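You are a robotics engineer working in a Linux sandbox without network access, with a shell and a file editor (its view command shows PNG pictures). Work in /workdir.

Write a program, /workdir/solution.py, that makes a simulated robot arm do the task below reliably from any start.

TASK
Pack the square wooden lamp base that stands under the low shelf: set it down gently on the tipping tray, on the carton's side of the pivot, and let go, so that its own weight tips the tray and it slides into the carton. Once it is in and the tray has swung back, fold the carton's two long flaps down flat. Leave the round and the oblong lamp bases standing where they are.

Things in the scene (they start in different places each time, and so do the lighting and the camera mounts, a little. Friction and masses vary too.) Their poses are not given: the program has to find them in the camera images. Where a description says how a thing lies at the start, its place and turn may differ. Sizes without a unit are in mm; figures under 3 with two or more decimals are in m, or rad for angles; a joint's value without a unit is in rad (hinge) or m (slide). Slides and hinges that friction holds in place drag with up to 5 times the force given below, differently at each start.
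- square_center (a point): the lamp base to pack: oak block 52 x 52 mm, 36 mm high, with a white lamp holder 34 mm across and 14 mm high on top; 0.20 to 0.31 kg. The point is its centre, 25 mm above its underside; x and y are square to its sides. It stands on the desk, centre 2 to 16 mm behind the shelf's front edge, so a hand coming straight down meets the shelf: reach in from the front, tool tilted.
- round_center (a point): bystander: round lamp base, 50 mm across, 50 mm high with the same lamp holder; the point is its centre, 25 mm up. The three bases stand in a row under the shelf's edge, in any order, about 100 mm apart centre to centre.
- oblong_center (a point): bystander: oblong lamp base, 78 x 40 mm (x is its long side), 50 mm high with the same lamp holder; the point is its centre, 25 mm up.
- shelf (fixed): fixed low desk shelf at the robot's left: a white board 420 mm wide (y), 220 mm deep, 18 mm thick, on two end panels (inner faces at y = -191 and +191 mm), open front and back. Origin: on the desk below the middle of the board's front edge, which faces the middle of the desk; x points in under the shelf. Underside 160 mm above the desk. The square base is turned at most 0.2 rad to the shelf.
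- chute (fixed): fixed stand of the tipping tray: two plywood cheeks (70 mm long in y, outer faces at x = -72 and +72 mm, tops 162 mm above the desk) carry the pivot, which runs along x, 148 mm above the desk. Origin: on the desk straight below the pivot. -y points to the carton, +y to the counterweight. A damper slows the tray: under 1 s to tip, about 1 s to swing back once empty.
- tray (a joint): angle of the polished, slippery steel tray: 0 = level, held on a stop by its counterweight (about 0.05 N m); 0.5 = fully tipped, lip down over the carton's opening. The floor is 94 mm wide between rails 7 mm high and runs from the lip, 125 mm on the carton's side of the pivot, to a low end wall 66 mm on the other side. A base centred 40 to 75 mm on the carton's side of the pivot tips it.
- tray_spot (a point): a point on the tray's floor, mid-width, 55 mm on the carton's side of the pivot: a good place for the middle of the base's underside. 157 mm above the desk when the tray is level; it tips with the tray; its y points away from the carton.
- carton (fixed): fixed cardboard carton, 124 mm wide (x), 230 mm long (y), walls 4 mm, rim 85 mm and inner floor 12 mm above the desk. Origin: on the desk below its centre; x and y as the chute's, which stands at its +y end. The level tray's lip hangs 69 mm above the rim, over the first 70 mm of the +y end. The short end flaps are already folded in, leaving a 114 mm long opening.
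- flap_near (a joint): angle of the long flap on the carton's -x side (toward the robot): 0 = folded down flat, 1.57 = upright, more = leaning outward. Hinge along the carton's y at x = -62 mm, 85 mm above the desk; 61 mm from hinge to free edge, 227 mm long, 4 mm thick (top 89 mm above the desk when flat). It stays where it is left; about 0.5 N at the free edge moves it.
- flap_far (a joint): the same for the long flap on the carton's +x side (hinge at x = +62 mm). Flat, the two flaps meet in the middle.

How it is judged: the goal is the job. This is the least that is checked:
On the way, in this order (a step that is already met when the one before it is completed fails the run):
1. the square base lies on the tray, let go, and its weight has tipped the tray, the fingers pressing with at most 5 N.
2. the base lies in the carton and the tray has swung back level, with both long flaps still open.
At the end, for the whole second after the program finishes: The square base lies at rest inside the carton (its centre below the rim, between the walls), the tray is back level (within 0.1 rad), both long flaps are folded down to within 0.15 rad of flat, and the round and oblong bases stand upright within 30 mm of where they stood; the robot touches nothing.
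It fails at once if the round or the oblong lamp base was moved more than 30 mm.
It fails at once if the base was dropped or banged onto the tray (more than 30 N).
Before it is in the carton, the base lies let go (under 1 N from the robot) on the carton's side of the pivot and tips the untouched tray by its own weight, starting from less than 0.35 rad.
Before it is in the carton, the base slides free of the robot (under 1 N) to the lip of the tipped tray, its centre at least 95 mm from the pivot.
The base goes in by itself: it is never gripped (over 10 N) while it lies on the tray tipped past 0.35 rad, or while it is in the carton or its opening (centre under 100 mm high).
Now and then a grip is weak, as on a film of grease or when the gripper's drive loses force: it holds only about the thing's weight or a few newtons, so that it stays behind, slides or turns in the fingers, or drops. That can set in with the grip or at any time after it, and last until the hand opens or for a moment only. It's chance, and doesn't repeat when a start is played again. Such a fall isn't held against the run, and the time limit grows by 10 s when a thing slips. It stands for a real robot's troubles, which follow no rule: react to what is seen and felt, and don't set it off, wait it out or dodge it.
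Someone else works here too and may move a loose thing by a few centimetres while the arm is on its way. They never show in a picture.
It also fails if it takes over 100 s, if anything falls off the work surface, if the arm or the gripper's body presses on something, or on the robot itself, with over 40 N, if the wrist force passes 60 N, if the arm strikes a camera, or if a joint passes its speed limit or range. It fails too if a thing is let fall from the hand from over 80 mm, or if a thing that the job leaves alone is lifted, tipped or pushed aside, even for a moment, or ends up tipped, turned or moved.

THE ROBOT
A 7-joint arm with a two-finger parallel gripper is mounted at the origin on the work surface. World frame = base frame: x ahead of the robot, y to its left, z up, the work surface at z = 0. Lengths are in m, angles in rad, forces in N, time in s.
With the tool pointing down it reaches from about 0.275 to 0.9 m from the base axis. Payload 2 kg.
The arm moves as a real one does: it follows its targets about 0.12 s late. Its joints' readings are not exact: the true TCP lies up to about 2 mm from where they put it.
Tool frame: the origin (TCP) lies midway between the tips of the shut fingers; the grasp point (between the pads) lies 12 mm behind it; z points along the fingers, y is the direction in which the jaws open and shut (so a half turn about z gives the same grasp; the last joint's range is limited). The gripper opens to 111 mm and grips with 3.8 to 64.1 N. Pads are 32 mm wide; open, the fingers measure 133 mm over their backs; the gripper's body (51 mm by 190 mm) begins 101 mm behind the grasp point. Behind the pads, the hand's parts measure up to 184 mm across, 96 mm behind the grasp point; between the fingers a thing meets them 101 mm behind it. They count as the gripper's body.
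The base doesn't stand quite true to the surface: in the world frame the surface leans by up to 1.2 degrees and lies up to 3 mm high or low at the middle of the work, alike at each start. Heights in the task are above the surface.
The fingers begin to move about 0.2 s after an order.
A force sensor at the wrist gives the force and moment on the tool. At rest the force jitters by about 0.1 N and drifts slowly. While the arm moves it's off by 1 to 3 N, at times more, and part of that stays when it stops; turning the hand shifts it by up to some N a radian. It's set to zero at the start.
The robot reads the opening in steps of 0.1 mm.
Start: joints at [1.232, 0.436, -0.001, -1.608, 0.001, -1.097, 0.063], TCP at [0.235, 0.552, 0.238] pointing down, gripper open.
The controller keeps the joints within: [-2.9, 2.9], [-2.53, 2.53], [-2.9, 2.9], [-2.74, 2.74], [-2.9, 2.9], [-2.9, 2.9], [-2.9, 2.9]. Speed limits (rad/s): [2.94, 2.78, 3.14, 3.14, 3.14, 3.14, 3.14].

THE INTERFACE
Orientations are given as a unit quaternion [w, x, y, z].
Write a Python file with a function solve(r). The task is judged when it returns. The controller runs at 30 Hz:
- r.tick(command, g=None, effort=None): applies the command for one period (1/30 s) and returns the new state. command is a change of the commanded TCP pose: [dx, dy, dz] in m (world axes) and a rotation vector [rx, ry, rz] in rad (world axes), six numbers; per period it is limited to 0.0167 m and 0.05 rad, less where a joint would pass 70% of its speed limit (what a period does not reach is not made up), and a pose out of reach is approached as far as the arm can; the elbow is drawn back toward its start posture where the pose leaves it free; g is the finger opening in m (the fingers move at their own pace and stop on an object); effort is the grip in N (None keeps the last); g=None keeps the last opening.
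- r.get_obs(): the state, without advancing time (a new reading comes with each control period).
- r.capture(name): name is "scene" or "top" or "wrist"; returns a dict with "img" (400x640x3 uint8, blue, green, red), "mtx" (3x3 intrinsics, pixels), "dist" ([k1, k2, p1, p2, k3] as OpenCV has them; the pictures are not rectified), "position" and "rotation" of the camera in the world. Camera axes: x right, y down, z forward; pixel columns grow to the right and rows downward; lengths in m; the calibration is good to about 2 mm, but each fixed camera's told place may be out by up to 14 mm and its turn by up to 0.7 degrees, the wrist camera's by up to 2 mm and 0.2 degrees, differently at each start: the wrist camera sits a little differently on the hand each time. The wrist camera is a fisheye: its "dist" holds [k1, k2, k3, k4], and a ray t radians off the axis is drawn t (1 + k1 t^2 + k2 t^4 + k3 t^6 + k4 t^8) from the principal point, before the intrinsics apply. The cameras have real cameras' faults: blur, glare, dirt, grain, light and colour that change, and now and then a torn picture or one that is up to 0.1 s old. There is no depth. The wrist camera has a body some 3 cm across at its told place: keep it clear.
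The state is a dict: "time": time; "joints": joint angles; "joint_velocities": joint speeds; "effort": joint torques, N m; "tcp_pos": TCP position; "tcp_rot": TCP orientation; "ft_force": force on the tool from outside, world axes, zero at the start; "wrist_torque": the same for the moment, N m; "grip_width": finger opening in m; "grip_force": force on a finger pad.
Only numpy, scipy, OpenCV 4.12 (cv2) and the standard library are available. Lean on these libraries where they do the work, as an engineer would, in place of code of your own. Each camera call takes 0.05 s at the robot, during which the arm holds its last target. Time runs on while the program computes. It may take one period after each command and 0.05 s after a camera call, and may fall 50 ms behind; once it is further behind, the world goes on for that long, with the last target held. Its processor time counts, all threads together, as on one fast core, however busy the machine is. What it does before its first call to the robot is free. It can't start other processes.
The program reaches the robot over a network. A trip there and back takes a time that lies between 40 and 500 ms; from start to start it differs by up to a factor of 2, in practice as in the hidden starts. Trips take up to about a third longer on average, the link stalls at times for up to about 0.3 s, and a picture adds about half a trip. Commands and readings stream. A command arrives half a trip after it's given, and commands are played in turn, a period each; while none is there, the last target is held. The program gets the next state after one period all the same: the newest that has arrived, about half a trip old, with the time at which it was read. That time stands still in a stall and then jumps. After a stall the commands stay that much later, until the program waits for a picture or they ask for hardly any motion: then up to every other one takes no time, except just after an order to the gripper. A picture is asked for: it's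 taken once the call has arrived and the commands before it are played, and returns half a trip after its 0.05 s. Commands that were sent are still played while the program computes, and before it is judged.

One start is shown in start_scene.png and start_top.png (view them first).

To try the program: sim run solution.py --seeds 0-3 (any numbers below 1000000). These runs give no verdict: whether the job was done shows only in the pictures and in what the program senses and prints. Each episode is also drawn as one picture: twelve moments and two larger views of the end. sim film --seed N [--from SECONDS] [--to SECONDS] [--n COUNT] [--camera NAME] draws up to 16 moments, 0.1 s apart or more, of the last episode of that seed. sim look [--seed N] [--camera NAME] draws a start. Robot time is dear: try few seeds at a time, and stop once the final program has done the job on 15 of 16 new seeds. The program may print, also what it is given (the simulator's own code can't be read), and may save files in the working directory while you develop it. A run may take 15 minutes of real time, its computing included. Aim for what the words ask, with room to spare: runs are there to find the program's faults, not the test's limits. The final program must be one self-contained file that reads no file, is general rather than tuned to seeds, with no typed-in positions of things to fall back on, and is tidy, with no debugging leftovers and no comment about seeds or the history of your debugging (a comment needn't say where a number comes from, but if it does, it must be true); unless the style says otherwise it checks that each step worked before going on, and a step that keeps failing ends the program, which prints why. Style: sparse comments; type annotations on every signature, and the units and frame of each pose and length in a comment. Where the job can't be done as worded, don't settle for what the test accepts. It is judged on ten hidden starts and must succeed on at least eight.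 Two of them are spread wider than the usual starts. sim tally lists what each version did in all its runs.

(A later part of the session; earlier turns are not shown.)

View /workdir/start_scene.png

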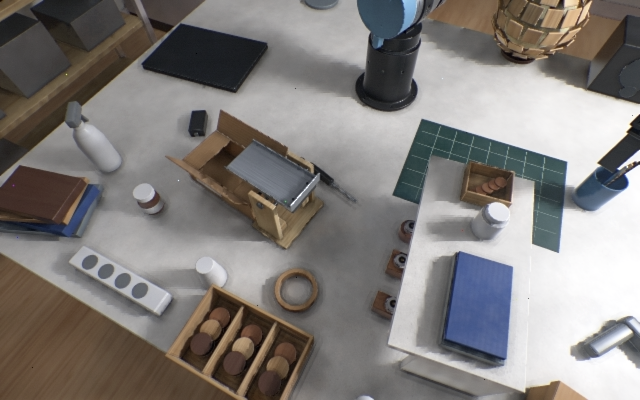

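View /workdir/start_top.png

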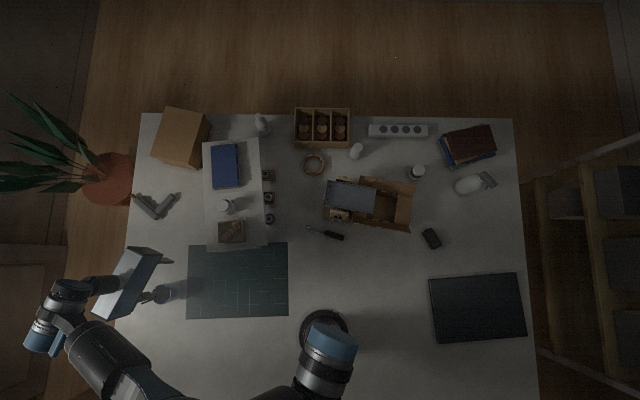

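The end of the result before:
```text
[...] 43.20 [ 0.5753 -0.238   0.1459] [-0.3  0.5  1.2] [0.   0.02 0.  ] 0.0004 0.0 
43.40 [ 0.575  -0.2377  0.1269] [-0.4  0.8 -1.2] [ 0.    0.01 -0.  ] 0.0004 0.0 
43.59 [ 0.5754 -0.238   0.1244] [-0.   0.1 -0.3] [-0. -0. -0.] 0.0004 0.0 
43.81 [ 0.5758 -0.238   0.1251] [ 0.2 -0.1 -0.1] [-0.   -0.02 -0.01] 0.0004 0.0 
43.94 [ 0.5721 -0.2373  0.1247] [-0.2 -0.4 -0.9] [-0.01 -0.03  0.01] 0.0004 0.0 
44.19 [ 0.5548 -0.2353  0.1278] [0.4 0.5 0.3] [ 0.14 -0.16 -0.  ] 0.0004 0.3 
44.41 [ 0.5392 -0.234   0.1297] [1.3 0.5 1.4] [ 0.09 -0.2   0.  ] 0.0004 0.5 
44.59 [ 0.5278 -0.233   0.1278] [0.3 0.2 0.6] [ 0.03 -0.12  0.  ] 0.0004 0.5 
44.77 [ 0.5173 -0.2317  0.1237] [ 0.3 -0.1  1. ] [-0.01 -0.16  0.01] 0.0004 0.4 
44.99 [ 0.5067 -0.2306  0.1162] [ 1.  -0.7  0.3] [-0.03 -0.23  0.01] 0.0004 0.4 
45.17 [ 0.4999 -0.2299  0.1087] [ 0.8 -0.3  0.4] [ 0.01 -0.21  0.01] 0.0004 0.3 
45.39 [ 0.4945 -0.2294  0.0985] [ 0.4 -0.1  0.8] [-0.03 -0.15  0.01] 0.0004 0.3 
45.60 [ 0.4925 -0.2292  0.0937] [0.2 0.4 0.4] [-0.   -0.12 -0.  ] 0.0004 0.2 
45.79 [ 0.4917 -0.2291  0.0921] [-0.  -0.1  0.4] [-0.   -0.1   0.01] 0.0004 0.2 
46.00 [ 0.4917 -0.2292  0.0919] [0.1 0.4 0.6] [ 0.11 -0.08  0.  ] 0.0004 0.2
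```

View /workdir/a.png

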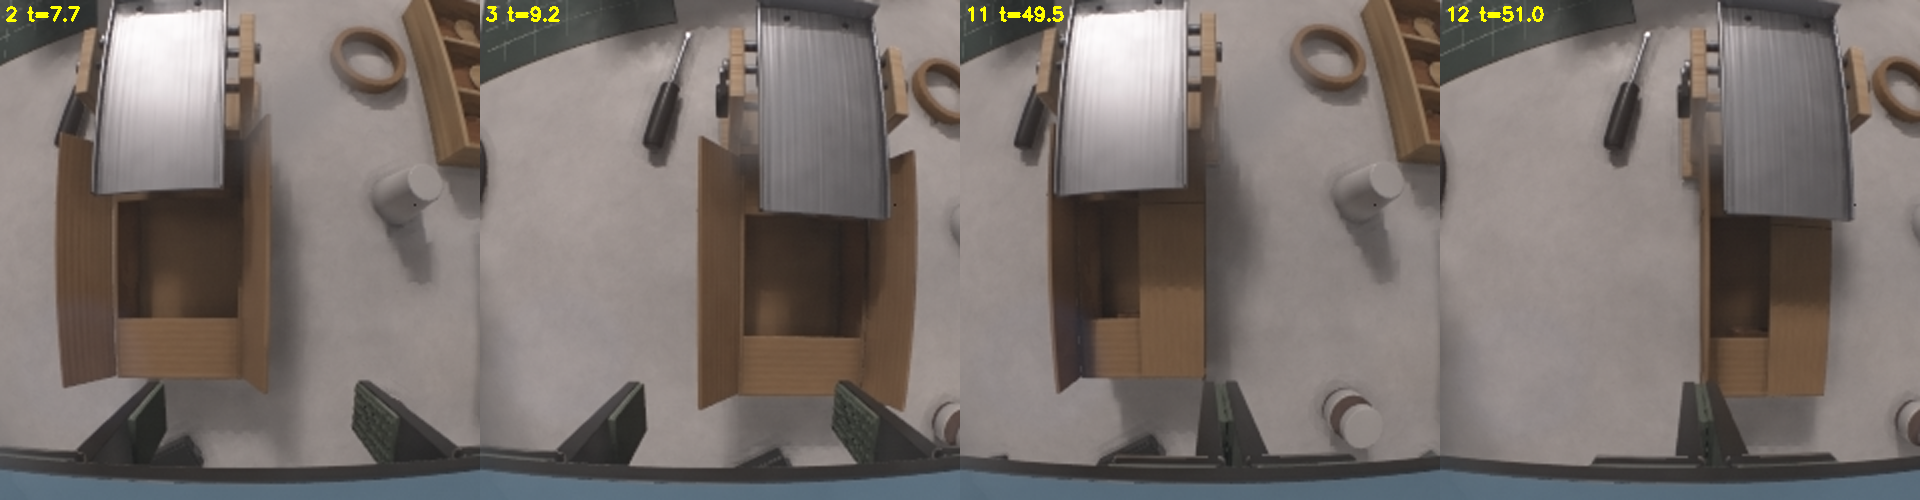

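```bash
cd /workdir; PYTHONPATH=dev python3 - <<'E'
from ed import *
rep("def reach(self, *poses: Pose, speed: Any) -> bool:","def reach(self, *poses: Pose, speed: Any, limit: float = 10.0) -> bool:")
rep("and returns False, if it meets something.","and returns False, if it meets over limit N.")
rep("- zero) > 10))","- zero) > limit))")
between("        beside, flat = tip(angle)","    def close_carton(",'''        start = float(np.clip(angle, 2.3, 2.55))  # always from well outside: seen edge-on, a flap is easily misread
        beside, flat, clear = tip(start) * placed(y=side * 0.012), tip(0), chute.p[2] + 0.185
        arm.move(beside.at_height(clear), beside, speed=(0.3, 0.12))
        arm.settle()
        firm, seated = arm.force()[2] + 7, False
        arc = [tip(a) for a in np.linspace(start, 0.25, 16)]
        if arm.reach(*arc, flat.raised(0.006), speed=[0.05] * 7 + [0.08] * 9 + [0.02], limit=22):
            arm.move(flat.raised(-0.007), speed=0.0025, stop=lambda: arm.state["ft_force"][2] > firm)
            seated = bool(arm.state["ft_force"][2] > firm)
        arm.move(arm.target.at_height(clear), speed=0.2)
        return seated

''')
rep('''            # The pictures tell open from shut; the last few degrees are known by touch.
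            self.flaps = {side: max(angle, 0.6) for side, angle in seen.items()
                          if angle''','''            # The pictures show only a flap that is far from shut; that it lies flat is known by touch.
            self.flaps = {side: angle for side, angle in seen.items() if angle''')
save()
E
awk 'length>120{print NR}' solution.py; md5sum solution.py; sim run solution.py --seeds 102;  sim run solution.py --seeds 200-203
```

```text
6b5cf704173c287a474900486bebc82d  solution.py
seed 102: ran (57.03 s, 3.29 s of it while the program computed)
  peaks (forces smoothed over 0.04 s; joint_speed as a share of its limit): {'wrist_N': 17.29, 'joint_speed': 0.49}
  printed:
    square base at [0.578 0.34  0.011], chute at [ 0.486 -0.038 -0.005]
    the base is seen in the carton and the tray is level
    done: both flaps are down
seed 102 drawn, picture: /workdir/pics/film_33_102.png
1 run
seed 200: ran (61.45 s, 3.55 s of it while the program computed)
  peaks (forces smoothed over 0.04 s; joint_speed as a share of its limit): {'wrist_N': 18.81, 'joint_speed': 0.41}
  printed:
    square base at [0.464 0.225 0.013], chute at [ 0.552 -0.047 -0.004]
    the base is seen in the carton and the tray is level
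    done: both flaps are down
seed 201: ran (60.98 s, 3.42 s of it while the program computed)
  peaks (forces smoothed over 0.04 s; joint_speed as a share of its limit): {'wrist_N': 15.05, 'joint_speed': 0.4}
  printed:
    square base at [0.497 0.288 0.011], chute at [ 0.554 -0.116 -0.001]
    the base is seen in the carton and the tray is level
    done: both flaps are down
seed 202: ran (62.73 s, 3.41 s of it while the program computed)
  peaks (forces smoothed over 0.04 s; joint_speed as a share of its limit): {'wrist_N': 16.69, 'joint_speed': 0.44}
  printed:
    square base at [0.582 0.342 0.01 ], chute at [ 0.493 -0.071 -0.003]
    the base is seen in the carton and the tray is level
    done: both flaps are down
seed 203: ran (59.31 s, 3.52 s of it while the program computed)
  peaks (forces smoothed over 0.04 s; joint_speed as a share of its limit): {'wrist_N': 17.13, 'joint_speed': 0.4}
  printed:
    square base at [0.445 0.16  0.013], chute at [ 0.595 -0.126 -0.004]
    the base is seen in the carton and the tray is level
    done: both flaps are down
seed 200 drawn, picture: /workdir/pics/film_37_200.png
seed 201 drawn, picture: /workdir/pics/film_37_201.png
seed 202 drawn, picture: /workdir/pics/film_37_202.png
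seed 203 drawn, picture: /workdir/pics/film_37_203.png
4 run
```

```bash
cd /workdir; cat > dev/ends.py <<'E'
import cv2,numpy as np,sys,glob,os
I=[]
for s in sys.argv[1:]:
    f=max(glob.glob(f'pics/film_*_{s}.png'),key=os.path.getmtime);im=cv2.imread(f)
    z=lambda a,w,h:cv2.resize(a,(w,h),interpolation=cv2.INTER_CUBIC)
    t=np.vstack([z(im[40:210,60:300],480,340),z(im[490:660,960:1200],480,340),z(im[675:945,190:460],480,480)])
    cv2.putText(t,s,(5,25),0,.9,(0,255,255),2);I.append(t)
cv2.imwrite('a.png',np.hstack(I))
E
python3 dev/ends.py 200 201 202 203; sim film --seed 202 --from 33 --to 37.5 --n 16 --camera scene
```

View /workdir/a.png

```text
picture: /workdir/pics/part_1_202.png
```

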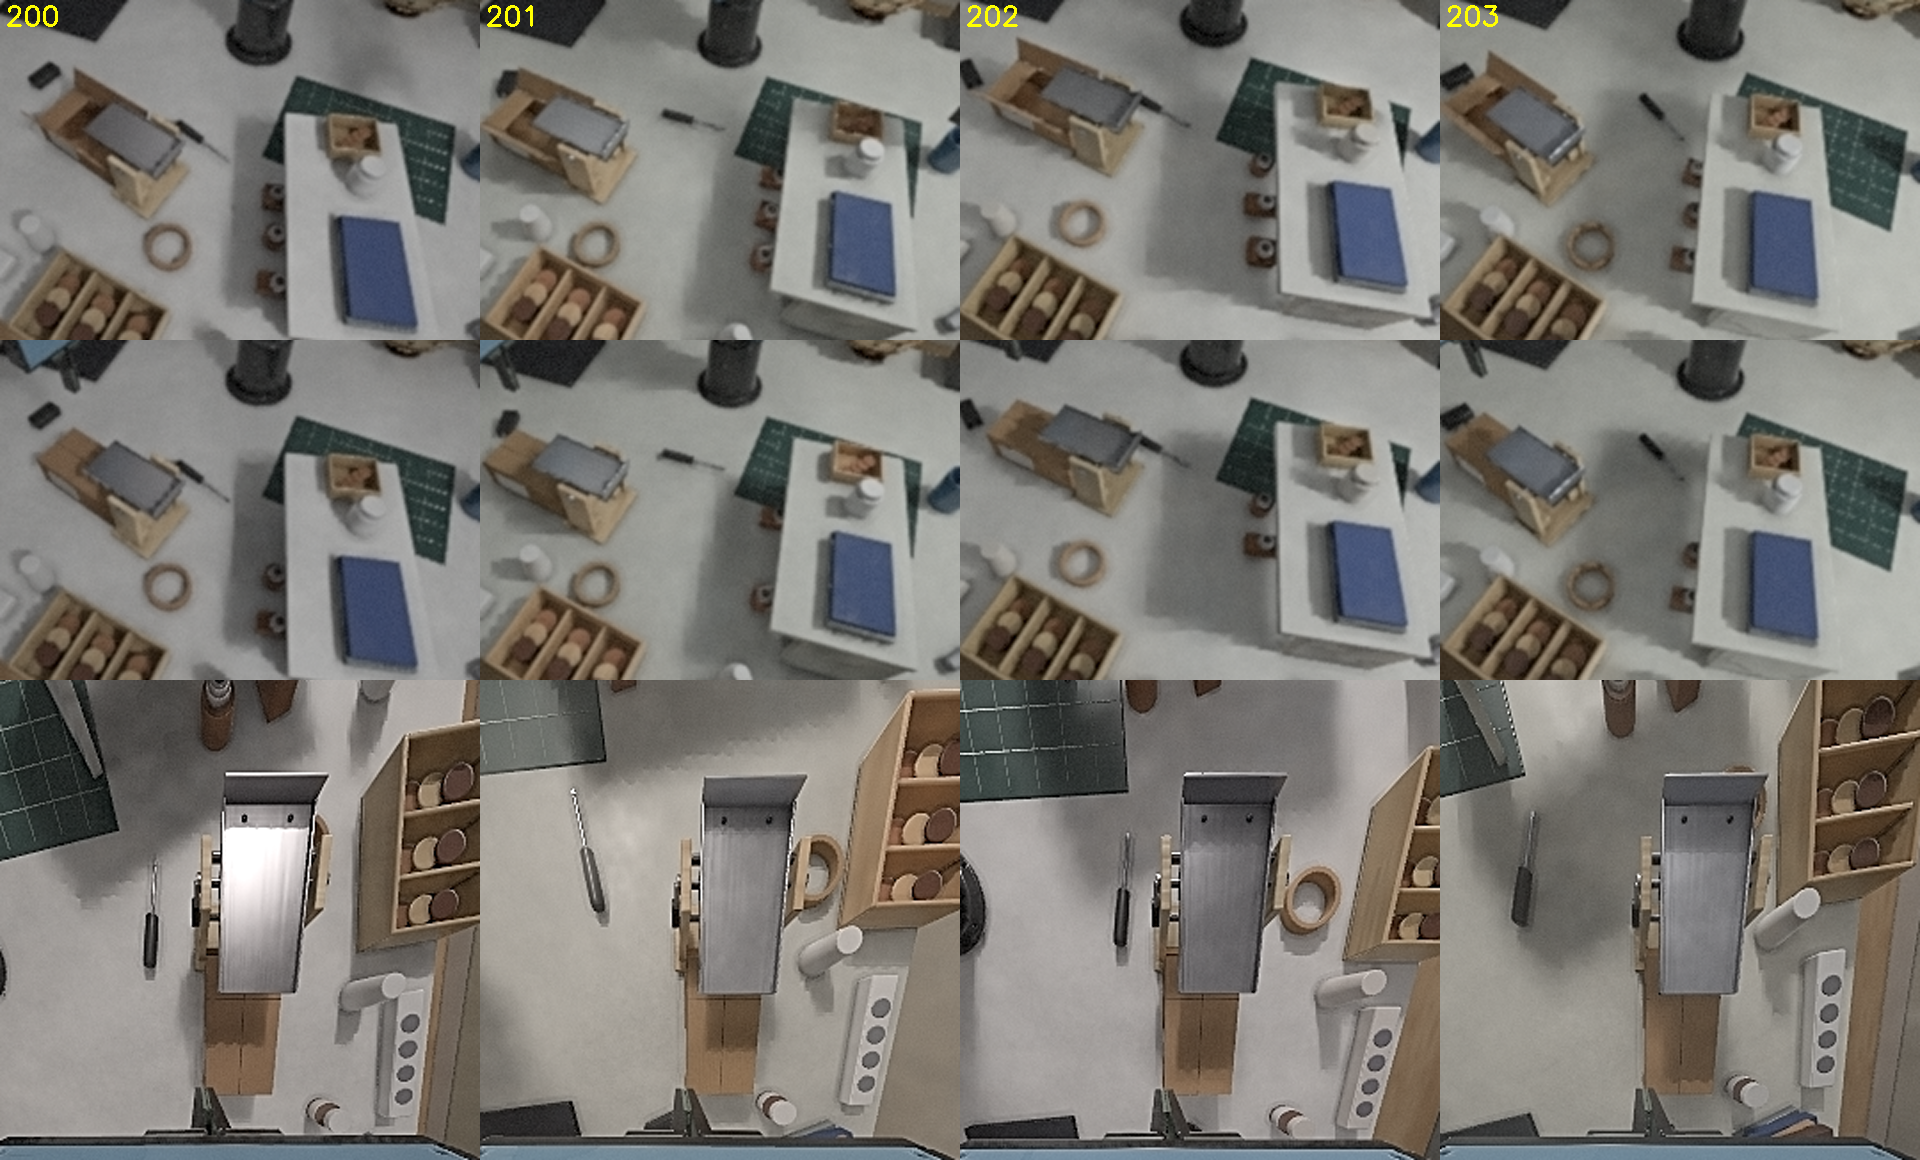

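View /workdir/pics/part_1_202.png

```bash
cd /workdir; sim run solution.py --seeds 204-207 | grep -v drawn; python3 dev/ends.py 204 205 206 207
```

View /workdir/a.png

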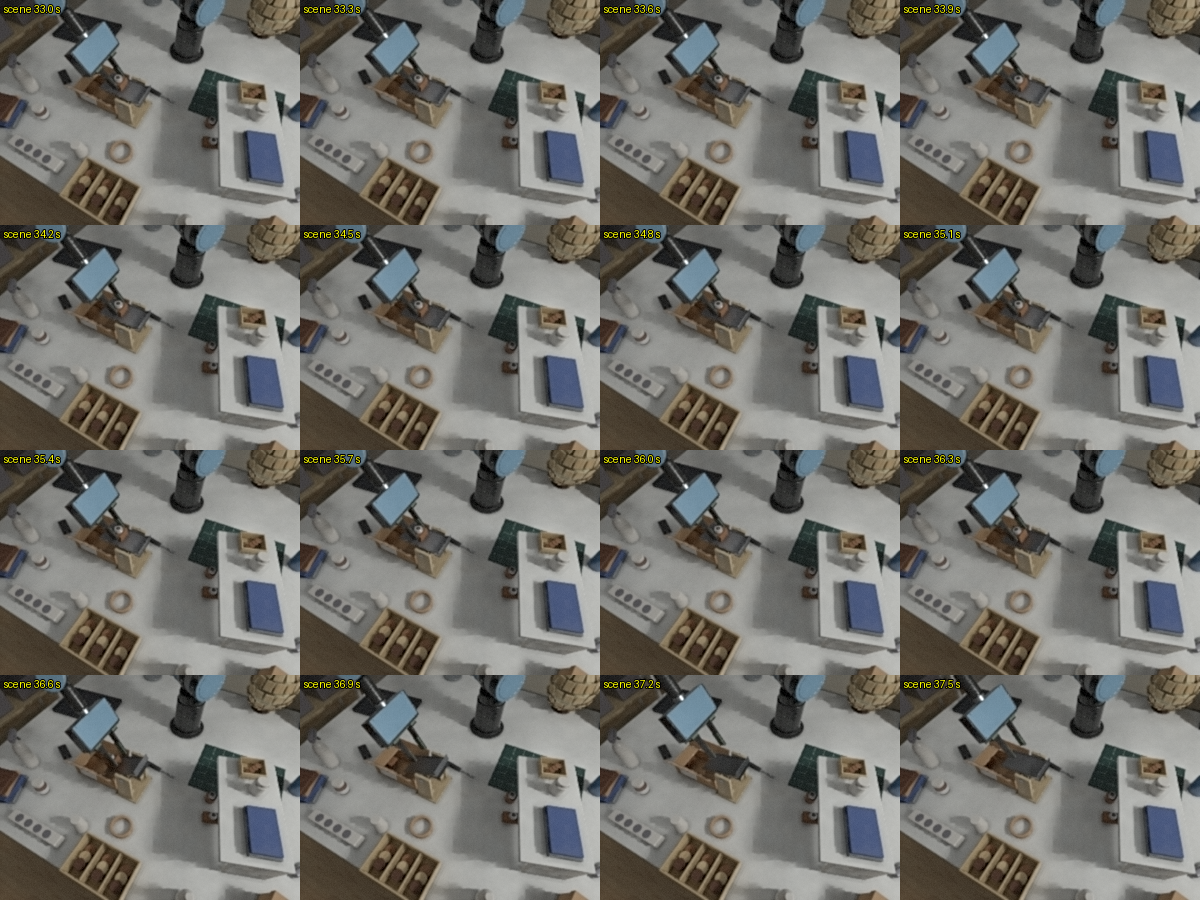

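```text
seed 204: ran (63.44 s, 3.49 s of it while the program computed)
  peaks (forces smoothed over 0.04 s; joint_speed as a share of its limit): {'wrist_N': 23.94, 'joint_speed': 0.45}
  printed:
    square base at [0.484 0.245 0.011], chute at [ 0.483  0.01  -0.004]
    the base is seen in the carton and the tray is level
    done: both flaps are down
seed 205: ran (63.93 s, 3.46 s of it while the program computed)
  peaks (forces smoothed over 0.04 s; joint_speed as a share of its limit): {'wrist_N': 19.43, 'joint_speed': 0.44}
  printed:
    square base at [0.605 0.273 0.015], chute at [ 0.527 -0.038 -0.001]
    the base is seen in the carton and the tray is level
    done: both flaps are down
seed 206: ran (66.49 s, 3.32 s of it while the program computed)
  peaks (forces smoothed over 0.04 s; joint_speed as a share of its limit): {'wrist_N': 17.85, 'joint_speed': 0.4}
  printed:
    square base at [0.588 0.286 0.012], chute at [ 0.585 -0.13   0.   ]
    the base is seen in the carton and the tray is level
    done: both flaps are down
seed 207: ran (62.36 s, 3.52 s of it while the program computed)
  peaks (forces smoothed over 0.04 s; joint_speed as a share of its limit): {'wrist_N': 15.12, 'joint_speed': 0.4}
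  printed:
    square base at [0.598 0.287 0.014], chute at [ 0.587 -0.01  -0.002]
    the base is seen in the carton and the tray is level
    done: both flaps are down
4 run
```

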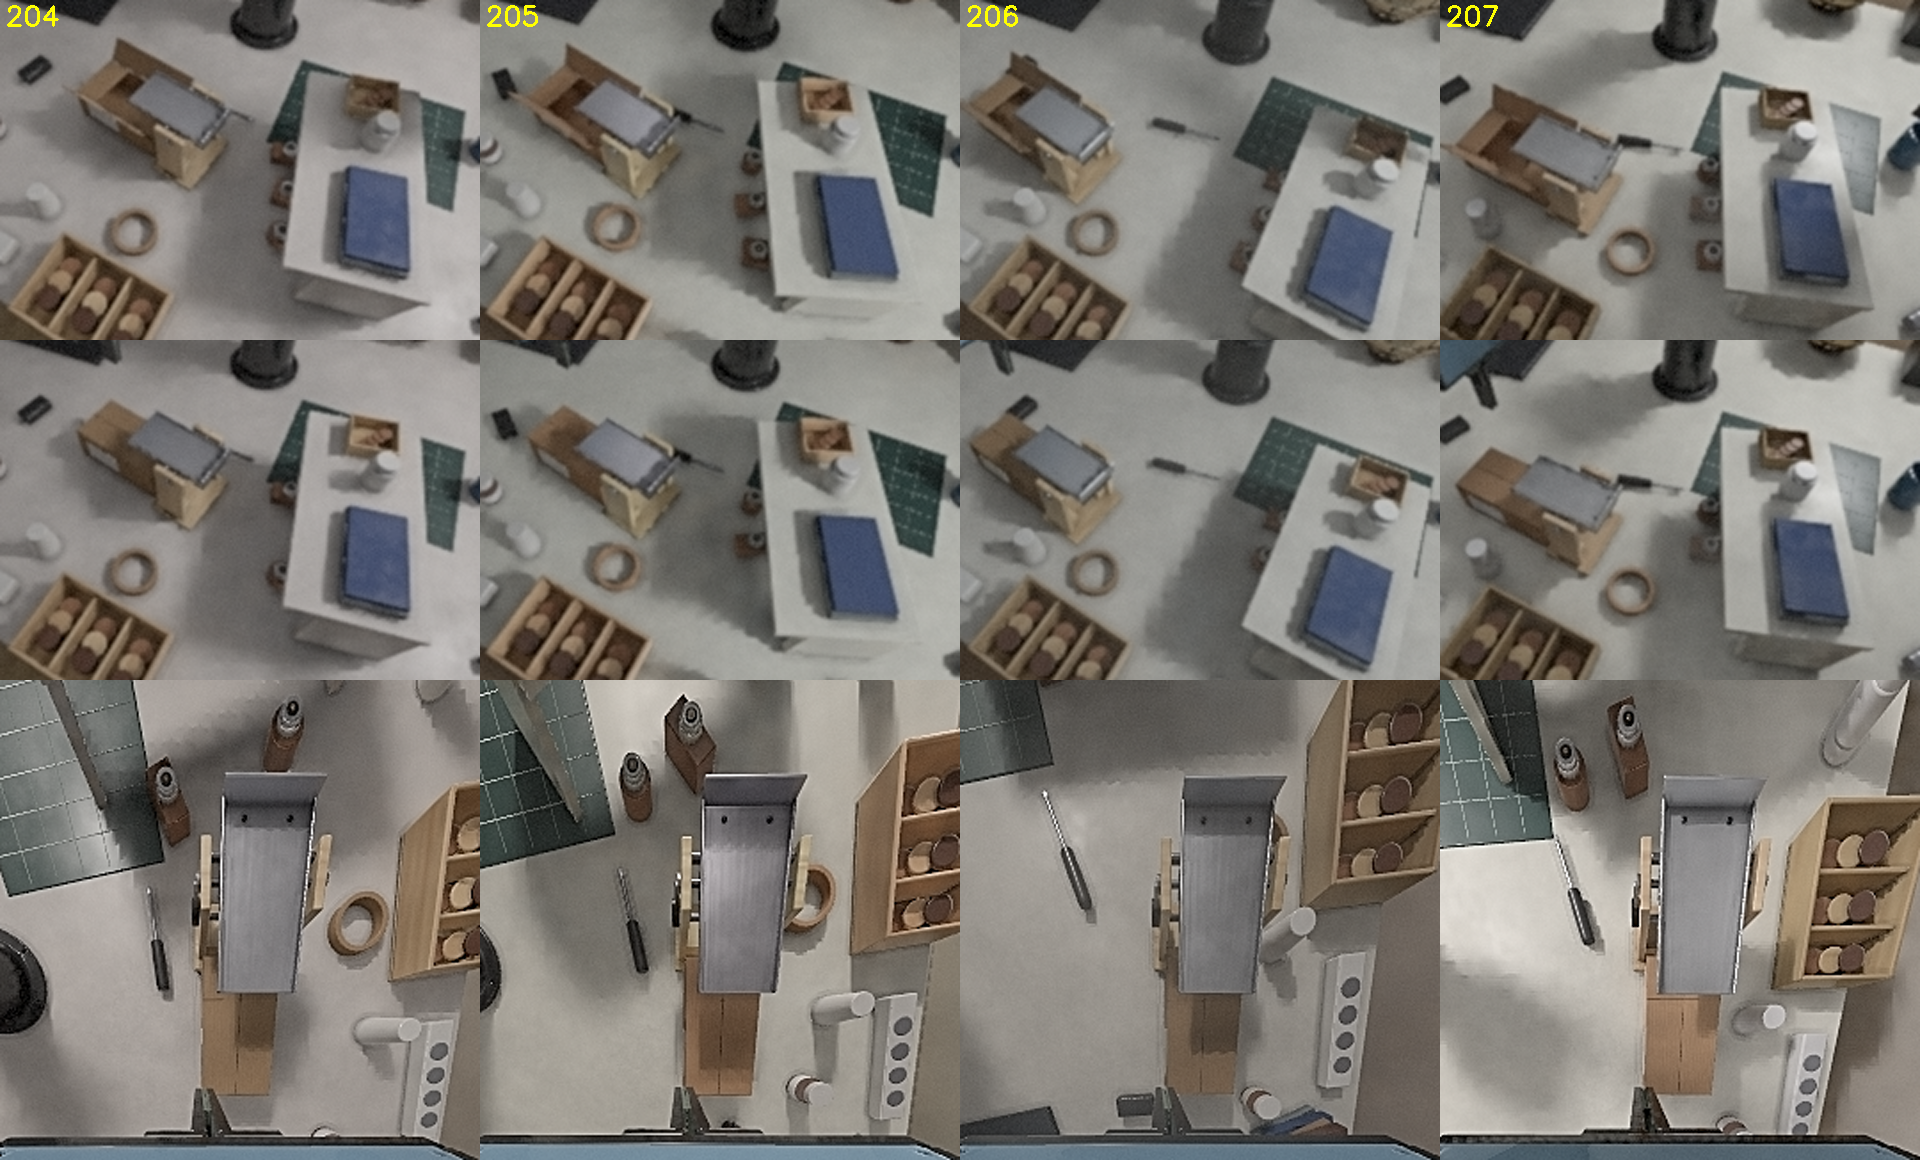

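```bash
cd /workdir; sim run solution.py --seeds 208-211 | grep -v drawn; python3 dev/ends.py 208 209 210 211; cp a.png b.png; sim run solution.py --seeds 212-215 | grep -v drawn; python3 dev/ends.py 212 213 214 215
```

View /workdir/b.png

View /workdir/a.png

```text
seed 208: ran (60.58 s, 3.38 s of it while the program computed)
  peaks (forces smoothed over 0.04 s; joint_speed as a share of its limit): {'wrist_N': 14.87, 'joint_speed': 0.4}
  printed:
    square base at [0.625 0.292 0.015], chute at [ 0.54  -0.103 -0.001]
    the base is seen in the carton and the tray is level
    done: both flaps are down
seed 209: ran (63.59 s, 3.37 s of it while the program computed)
  peaks (forces smoothed over 0.04 s; joint_speed as a share of its limit): {'wrist_N': 17.44, 'joint_speed': 0.42}
  printed:
    square base at [0.51  0.254 0.014], chute at [ 0.543 -0.057 -0.001]
    the base is seen in the carton and the tray is level
    done: both flaps are down
seed 210: ran (56.99 s, 3.47 s of it while the program computed)
  peaks (forces smoothed over 0.04 s; joint_speed as a share of its limit): {'wrist_N': 14.91, 'joint_speed': 0.44}
  printed:
    square base at [0.458 0.225 0.015], chute at [ 0.535  0.01  -0.004]
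    the base is seen in the carton and the tray is level
    done: both flaps are down
seed 211: ran (61.4 s, 3.38 s of it while the program computed)
  peaks (forces smoothed over 0.04 s; joint_speed as a share of its limit): {'wrist_N': 15.63, 'joint_speed': 0.4}
  printed:
    square base at [0.411 0.184 0.013], chute at [ 0.559 -0.033 -0.004]
    the base is seen in the carton and the tray is level
    done: both flaps are down
4 run
seed 212: ran (62.05 s, 3.52 s of it while the program computed)
  peaks (forces smoothed over 0.04 s; joint_speed as a share of its limit): {'wrist_N': 14.35, 'joint_speed': 0.4}
  printed:
    square base at [0.526 0.301 0.012], chute at [ 0.558 -0.1   -0.001]
    the base is seen in the carton and the tray is level
    done: both flaps are down
seed 213: ran (61.33 s, 3.53 s of it while the program computed)
  peaks (forces smoothed over 0.04 s; joint_speed as a share of its limit): {'wrist_N': 14.69, 'joint_speed': 0.4}
  printed:
    square base at [0.572 0.292 0.014], chute at [ 0.595 -0.092 -0.002]
    the base is seen in the carton and the tray is level
    done: both flaps are down
seed 214: ran (59.4 s, 3.52 s of it while the program computed)
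  peaks (forces smoothed over 0.04 s; joint_speed as a share of its limit): {'wrist_N': 17.56, 'joint_speed': 0.49}
  printed:
    square base at [0.393 0.279 0.009], chute at [ 0.479 -0.03  -0.004]
    the base is seen in the carton and the tray is level
    done: both flaps are down
seed 215: ran (60.17 s, 3.43 s of it while the program computed)
  peaks (forces smoothed over 0.04 s; joint_speed as a share of its limit): {'wrist_N': 14.06, 'joint_speed': 0.4}
  printed:
    square base at [0.427 0.231 0.012], chute at [ 0.586 -0.052 -0.003]
    the base is seen in the carton and the tray is level
    done: both flaps are down
4 run
```

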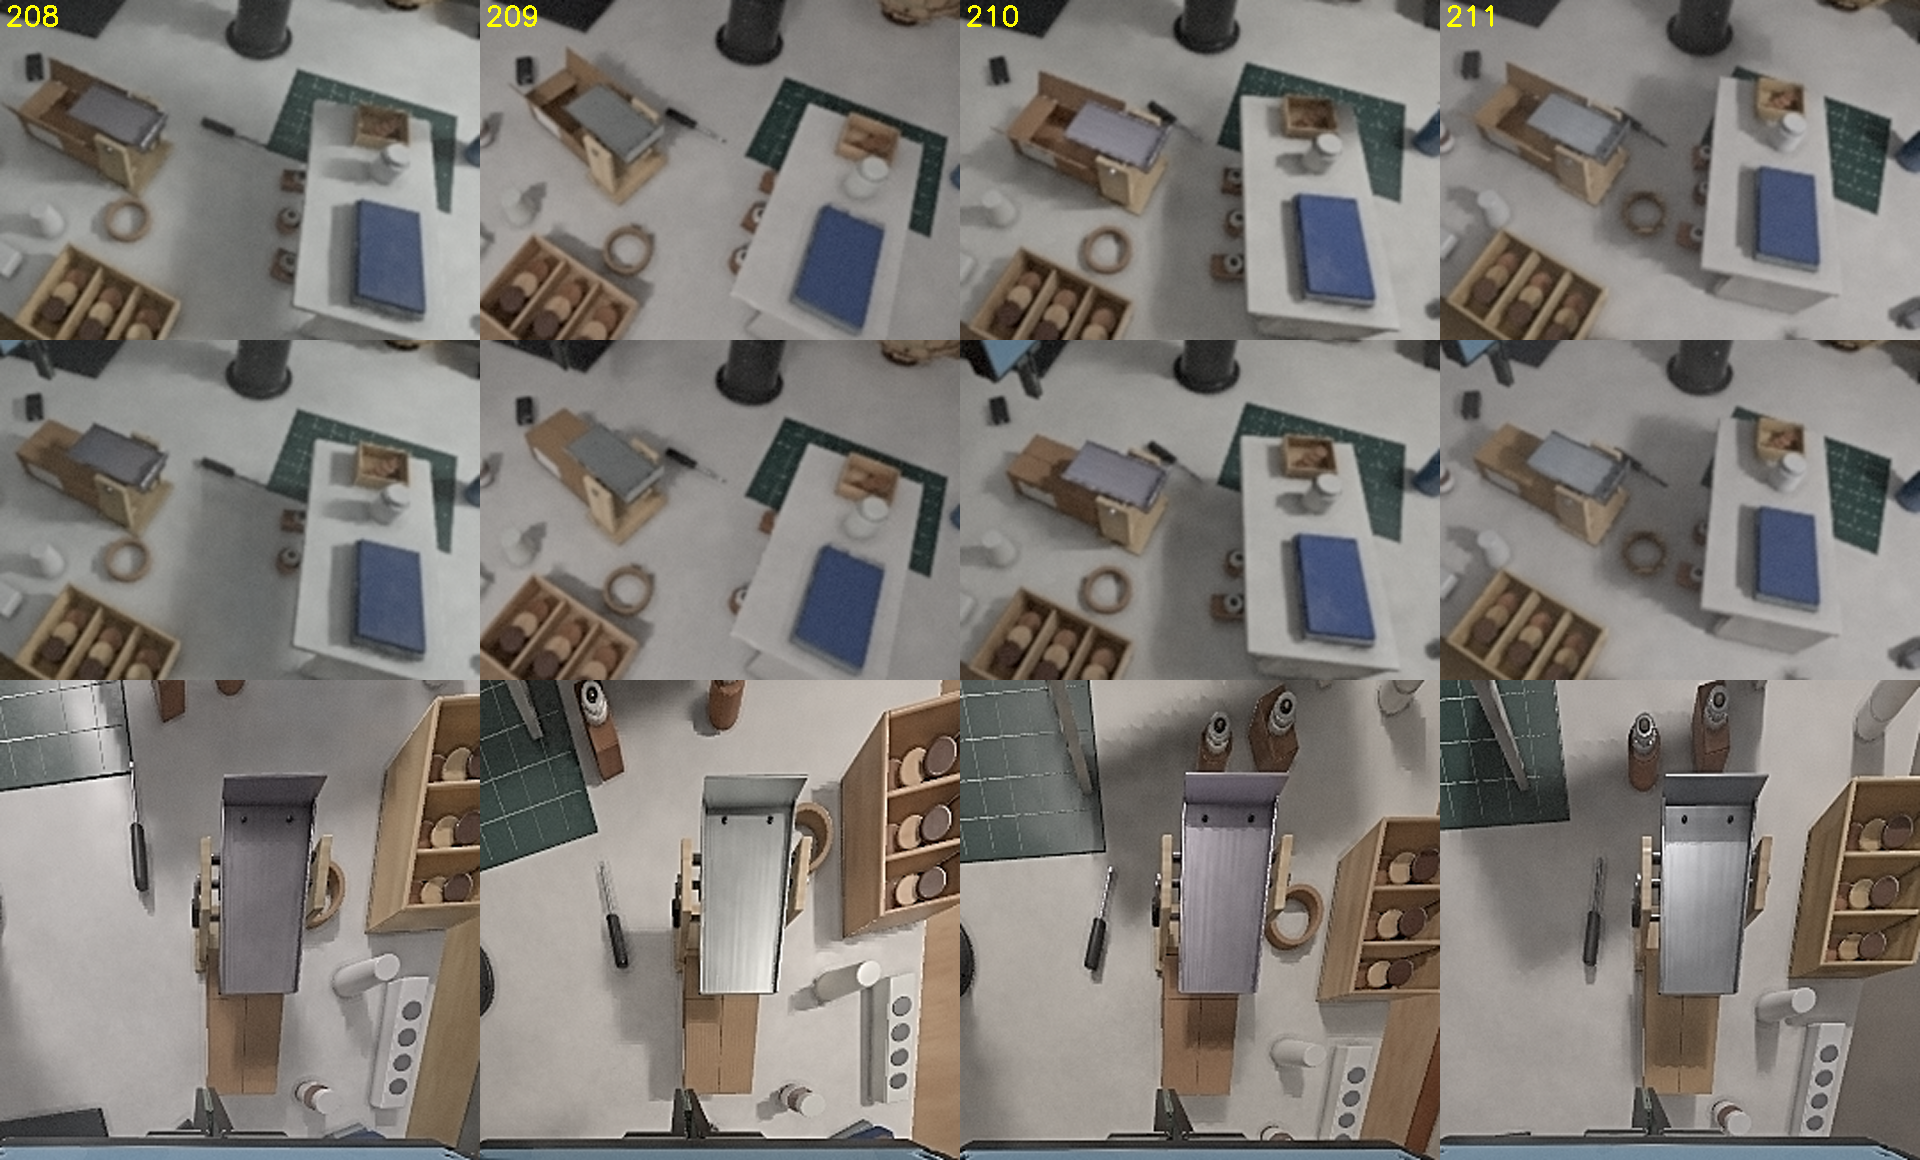

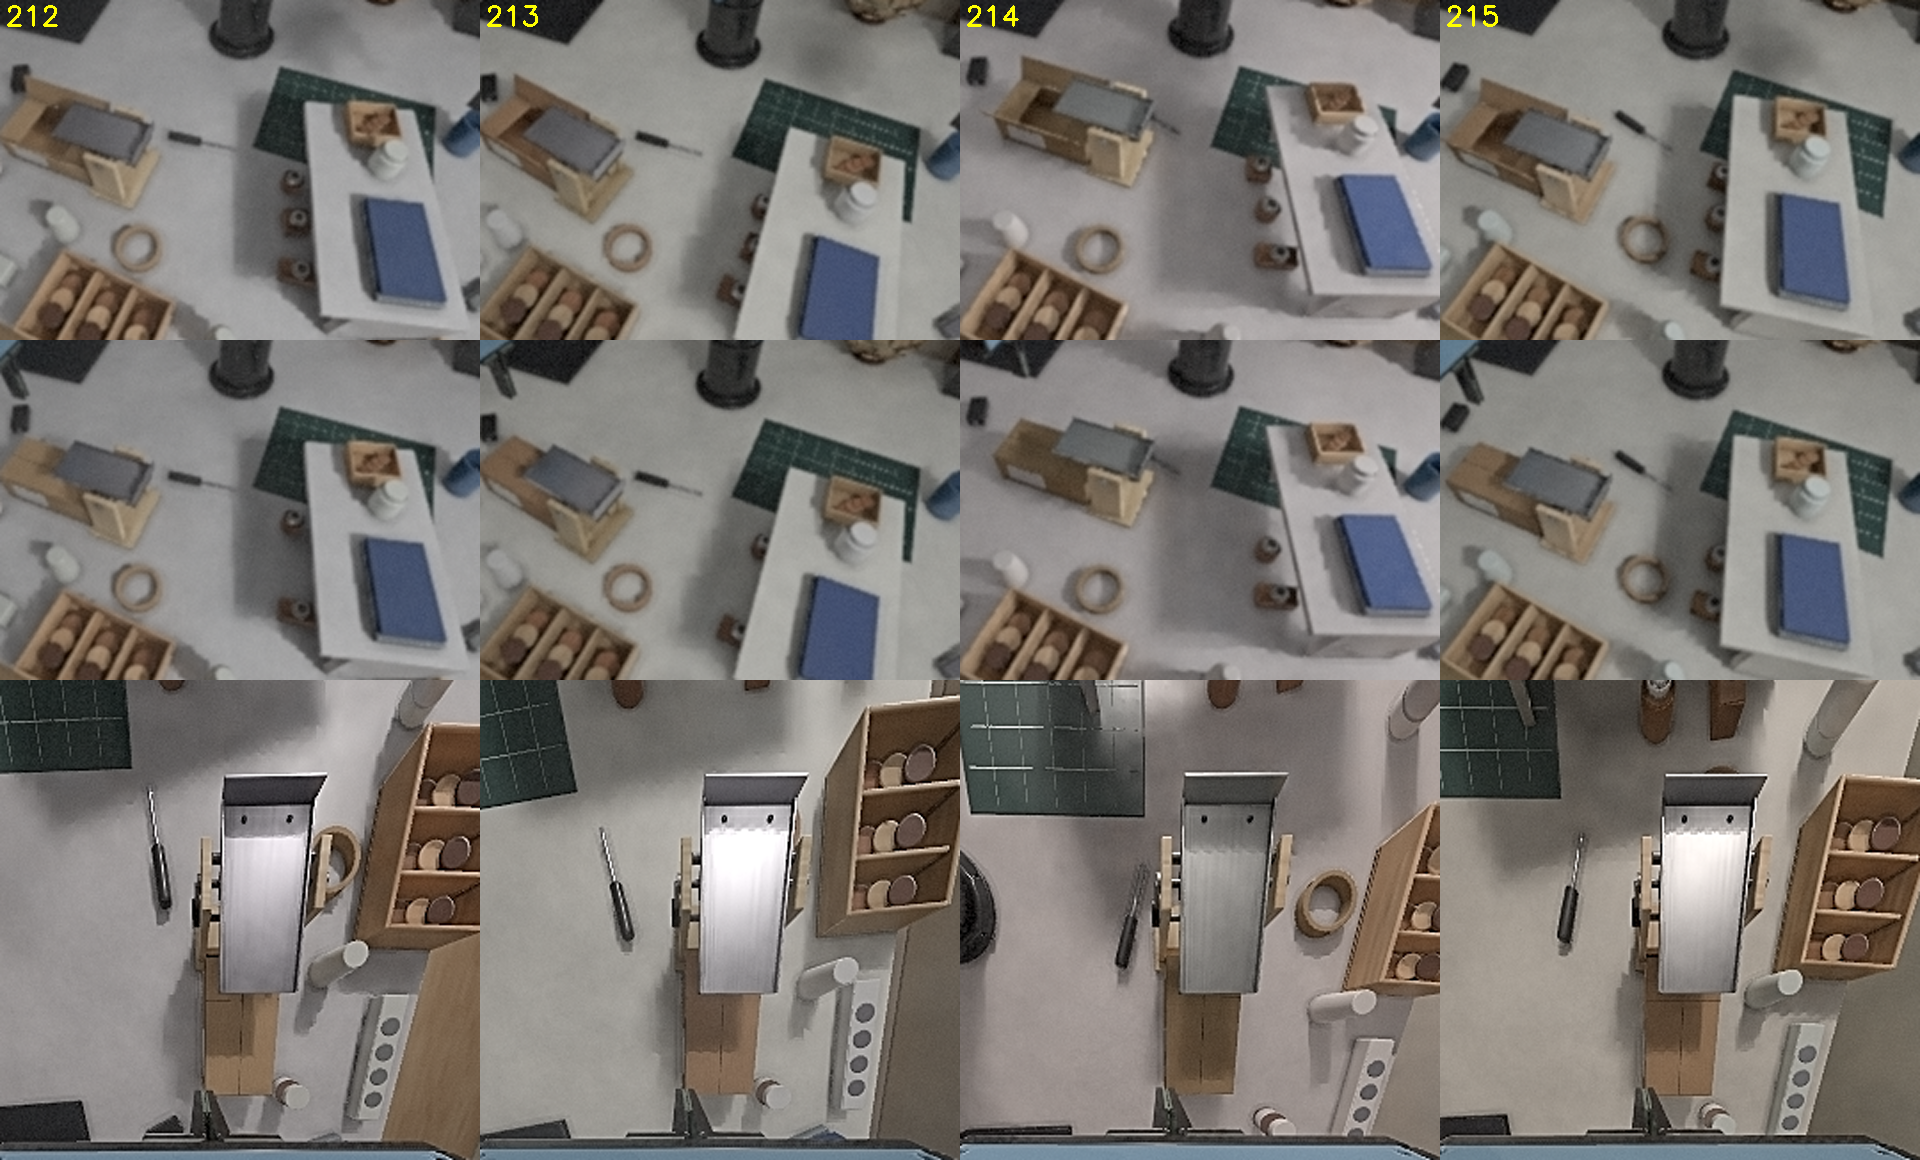

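```bash
cd /workdir; cat > dev/t12.py <<'E'
from dbg import *
sys.path.insert(0,'/workdir')
import solution as V, ast
P,L,d=pickle.load(open('data/r_218188352.pkl','rb'));W=[mk(V,c) for c in P]
class Stub:
    def __init__(s,w): s.p=np.array([.45,.1,.25]);s.R=V.tool(1.57);s.t=0;s.w=.078;s.k=8;s.after=w
    def get_obs(s): return dict(time=s.t,tcp_pos=s.p.copy(),tcp_rot=s.R.as_quat(scalar_first=True),ft_force=np.zeros(3),grip_width=s.w,grip_force=45.)
    def tick(s,c,g=None,e=None):
        assert np.linalg.norm(c[:3])<.0167 and np.linalg.norm(c[3:])<.05
        s.p+=c[:3];s.R=Rot.from_rotvec(c[3:])*s.R;s.t+=1/30
        if g is not None: s.w=max(g,.052)
        if s.w==.052 and s.p[2]>.12: s.w=s.after
        return s.get_obs()
    def capture(s,n): s.k+=1; return P[s.k-1]
for w in (0.0004,0.034):
    r=Stub(w);j=V.Job(r);j.cell=V.Cell(*[V.Pose(d[k][0],Rot.from_rotvec(d[k][1])) for k in ('desk','shelf','chute')])
    j.base,*j.bystanders=V.find_row(W[:2],j.cell,.3);j.first_views=W[:4]
    g=V.plan_grasp(j.base,j.cell,j.bystanders);j.arm.move(*g.path[::-1]);held=j.arm.tcp.inv()*j.base
    print('stay-behind ->',j.grip(g));j.arm.move(g.path[0]);j.arm.jaws(0)
    try: j.carry(g,held)
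    except V.Lost as e: print(e,r.p)
    print(j.search(),j.approach().path[0].p,round(r.t,1))
T=ast.parse(open('solution.py').read())
print('unannotated:',[f.name for f in ast.walk(T) if isinstance(f,ast.FunctionDef) and (f.returns is None or any(a.annotation is None and a.arg!='self' for a in f.args.args))])
E
python3 dev/t12.py; grep -n -i -E 'seed|DBG|open\(|pickle' solution.py; md5sum solution.py; sim tally | tail -30
```

```text
stay-behind -> None
the base fell from the hand [0.436  0.2165 0.1202]
square base found again at [0.532 0.165 0.023]
True [0.5318 0.1652 0.0246] 16.8
stay-behind -> None
the base fell from the hand [0.436  0.2165 0.0661]
square base found again at [0.526 0.163 0.017]
6b5cf704173c287a474900486bebc82d  solution.py
version 1, dev/p0.py: 1 runs, on seeds 0; peak wrist force 0 N, highest fall 0 mm, largest shift of a thing to be left alone 0 mm
version 2, dev/p1.py: 3 runs, on seeds 0-2; peak wrist force 2 N, highest fall 0 mm, largest shift of a thing to be left alone 0 mm
version 3, dev/rec.py: 13 runs, on seeds 0-11,102; peak wrist force 30 N, highest fall 45 mm, largest shift of a thing to be left alone 0 mm
version 4, dev/ia.py: 2 runs, on seeds 12-13; peak wrist force 16 N, highest fall 54 mm, largest shift of a thing to be left alone 0 mm
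version 5, dev/ib.py: 2 runs, on seeds 14-15; peak wrist force 17 N, highest fall 192 mm, largest shift of a thing to be left alone 23 mm
version 6, dev/ic.py: 1 runs, on seeds 16; peak wrist force 4 N, highest fall 39 mm, largest shift of a thing to be left alone 0 mm
version 7, dev/id.py: 2 runs, on seeds 17-18; peak wrist force 4 N, highest fall 36 mm, largest shift of a thing to be left alone 0 mm
version 8, dev/im.py: 2 runs, on seeds 7,18; peak wrist force 22 N, highest fall 42 mm, largest shift of a thing to be left alone 0 mm
version 9, dev/id.py: 2 runs, on seeds 19-20; peak wrist force 19 N, highest fall 33 mm, largest shift of a thing to be left alone 0 mm
version 10, solution.py: 4 runs, on seeds 100-103; peak wrist force 19 N, highest fall 44 mm, largest shift of a thing to be left alone 0 mm
version 11, solution.py as it stands: 17 runs, on seeds 102,200-215; peak wrist force 24 N, highest fall 47 mm, largest shift of a thing to be left alone 0 mm
Traceback (most recent call last):
  File "/workdir/solution.py", line 771, in relocate
    self.base = best_of([fit], 0.45, "fallen base")
                ~~~~~~~^^^^^^^^^^^^^^^^^^^^^^^^^^^^
  File "/workdir/solution.py", line 322, in best_of
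    raise Failure(f"{what} not found (match {score:.2f})")
solution.Failure: fallen base not found (match 0.00)

The above exception was the direct cause of the following exception:

Traceback (most recent call last):
  File "/workdir/dev/t12.py", line 22, in <module>
    print(j.search(),j.approach().path[0].p,round(r.t,1))
                     ~~~~~~~~~~^^
  File "/workdir/solution.py", line 801, in approach
    stage = 1 if self.relocate() > 0.008 else 0
                 ~~~~~~~~~~~~~^^
  File "/workdir/solution.py", line 777, in relocate
    raise Lost(str(failure)) from failure
solution.Lost: fallen base not found (match 0.00)
```

```bash
cd /workdir; cat > dev/t13.py <<'E'
from dbg import *
sys.path.insert(0,'/workdir')
import solution as V
for f in ('218188352','218190585'):
    P,L,d=pickle.load(open(f'data/r_{f}.pkl','rb'));W=[mk(V,c) for c in P]
    cell=V.Cell(*[V.Pose(d[k][0],Rot.from_rotvec(d[k][1])) for k in ('desk','shelf','chute')])
    b,*o=V.find_row(W[:2],cell,.3)
    for nm,ids in (('before grip',[6]),('after drop',[8,9]),('after regrip',[13])):
        print(f,nm,[(round(float(np.linalg.norm((r:=V.refine([W[i] for i in ids],m,p,(.03,.03,0,0,0,.6),80))[0].p-p.p))*1000),round(r[1],2)) for m,p in zip((V.OBLONG,V.ROUND),o)])
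E
python3 dev/t13.py
```

```text
218188352 before grip [(3, 1.05), (2, 0.87)]
218188352 after drop [(1, 0.88), (1, 0.91)]
218188352 after regrip [(0, 0.91), (2, 0.74)]
218190585 before grip [(4, 0.94), (3, 1.06)]
218190585 after drop [(1, 0.83), (2, 0.99)]
218190585 after regrip [(0, 0.88), (0, 0.93)]
```

```bash
cd /workdir; python3 - <<'E'
import sys;sys.path.insert(0,'dev')
from cam import *
R=[]
for f in ('218190585','218188352'):
    P,L,d=pickle.load(open(f'data/r_{f}.pkl','rb'));I=[]
    for i in (1,8,11,13):
        im=ortho(P[i],0.018,0.35,0.8,-0.1,0.25)
        for k in range(0,450,50): cv2.line(im,(k,0),(k,350),(0,255,0),1);cv2.line(im,(0,k),(450,k),(0,255,0),1)
        I.append(im)
    R.append(np.hstack(I))
cv2.imwrite('a.png',np.vstack(R))
E
```

View /workdir/a.png

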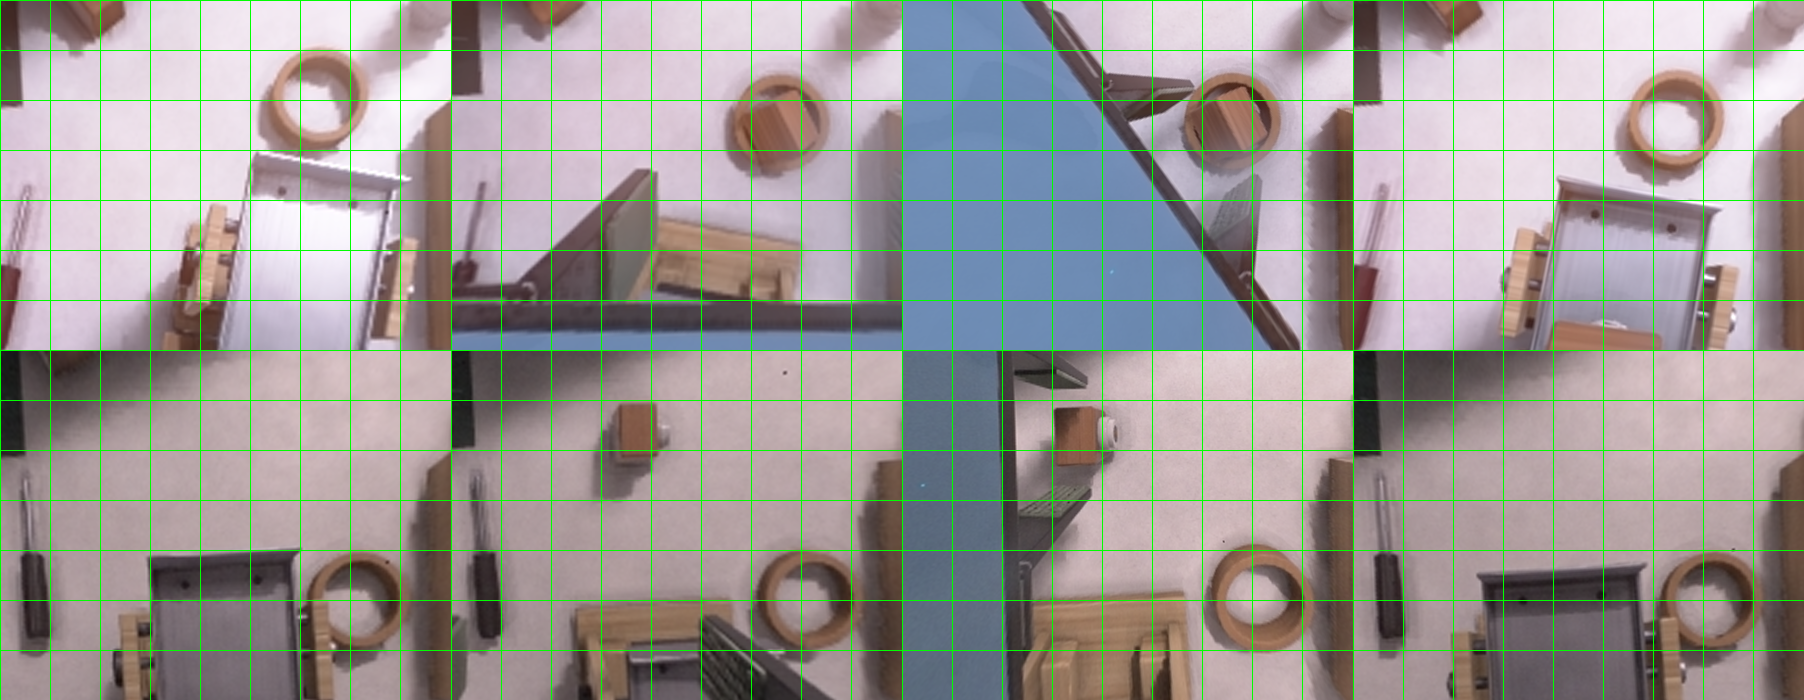

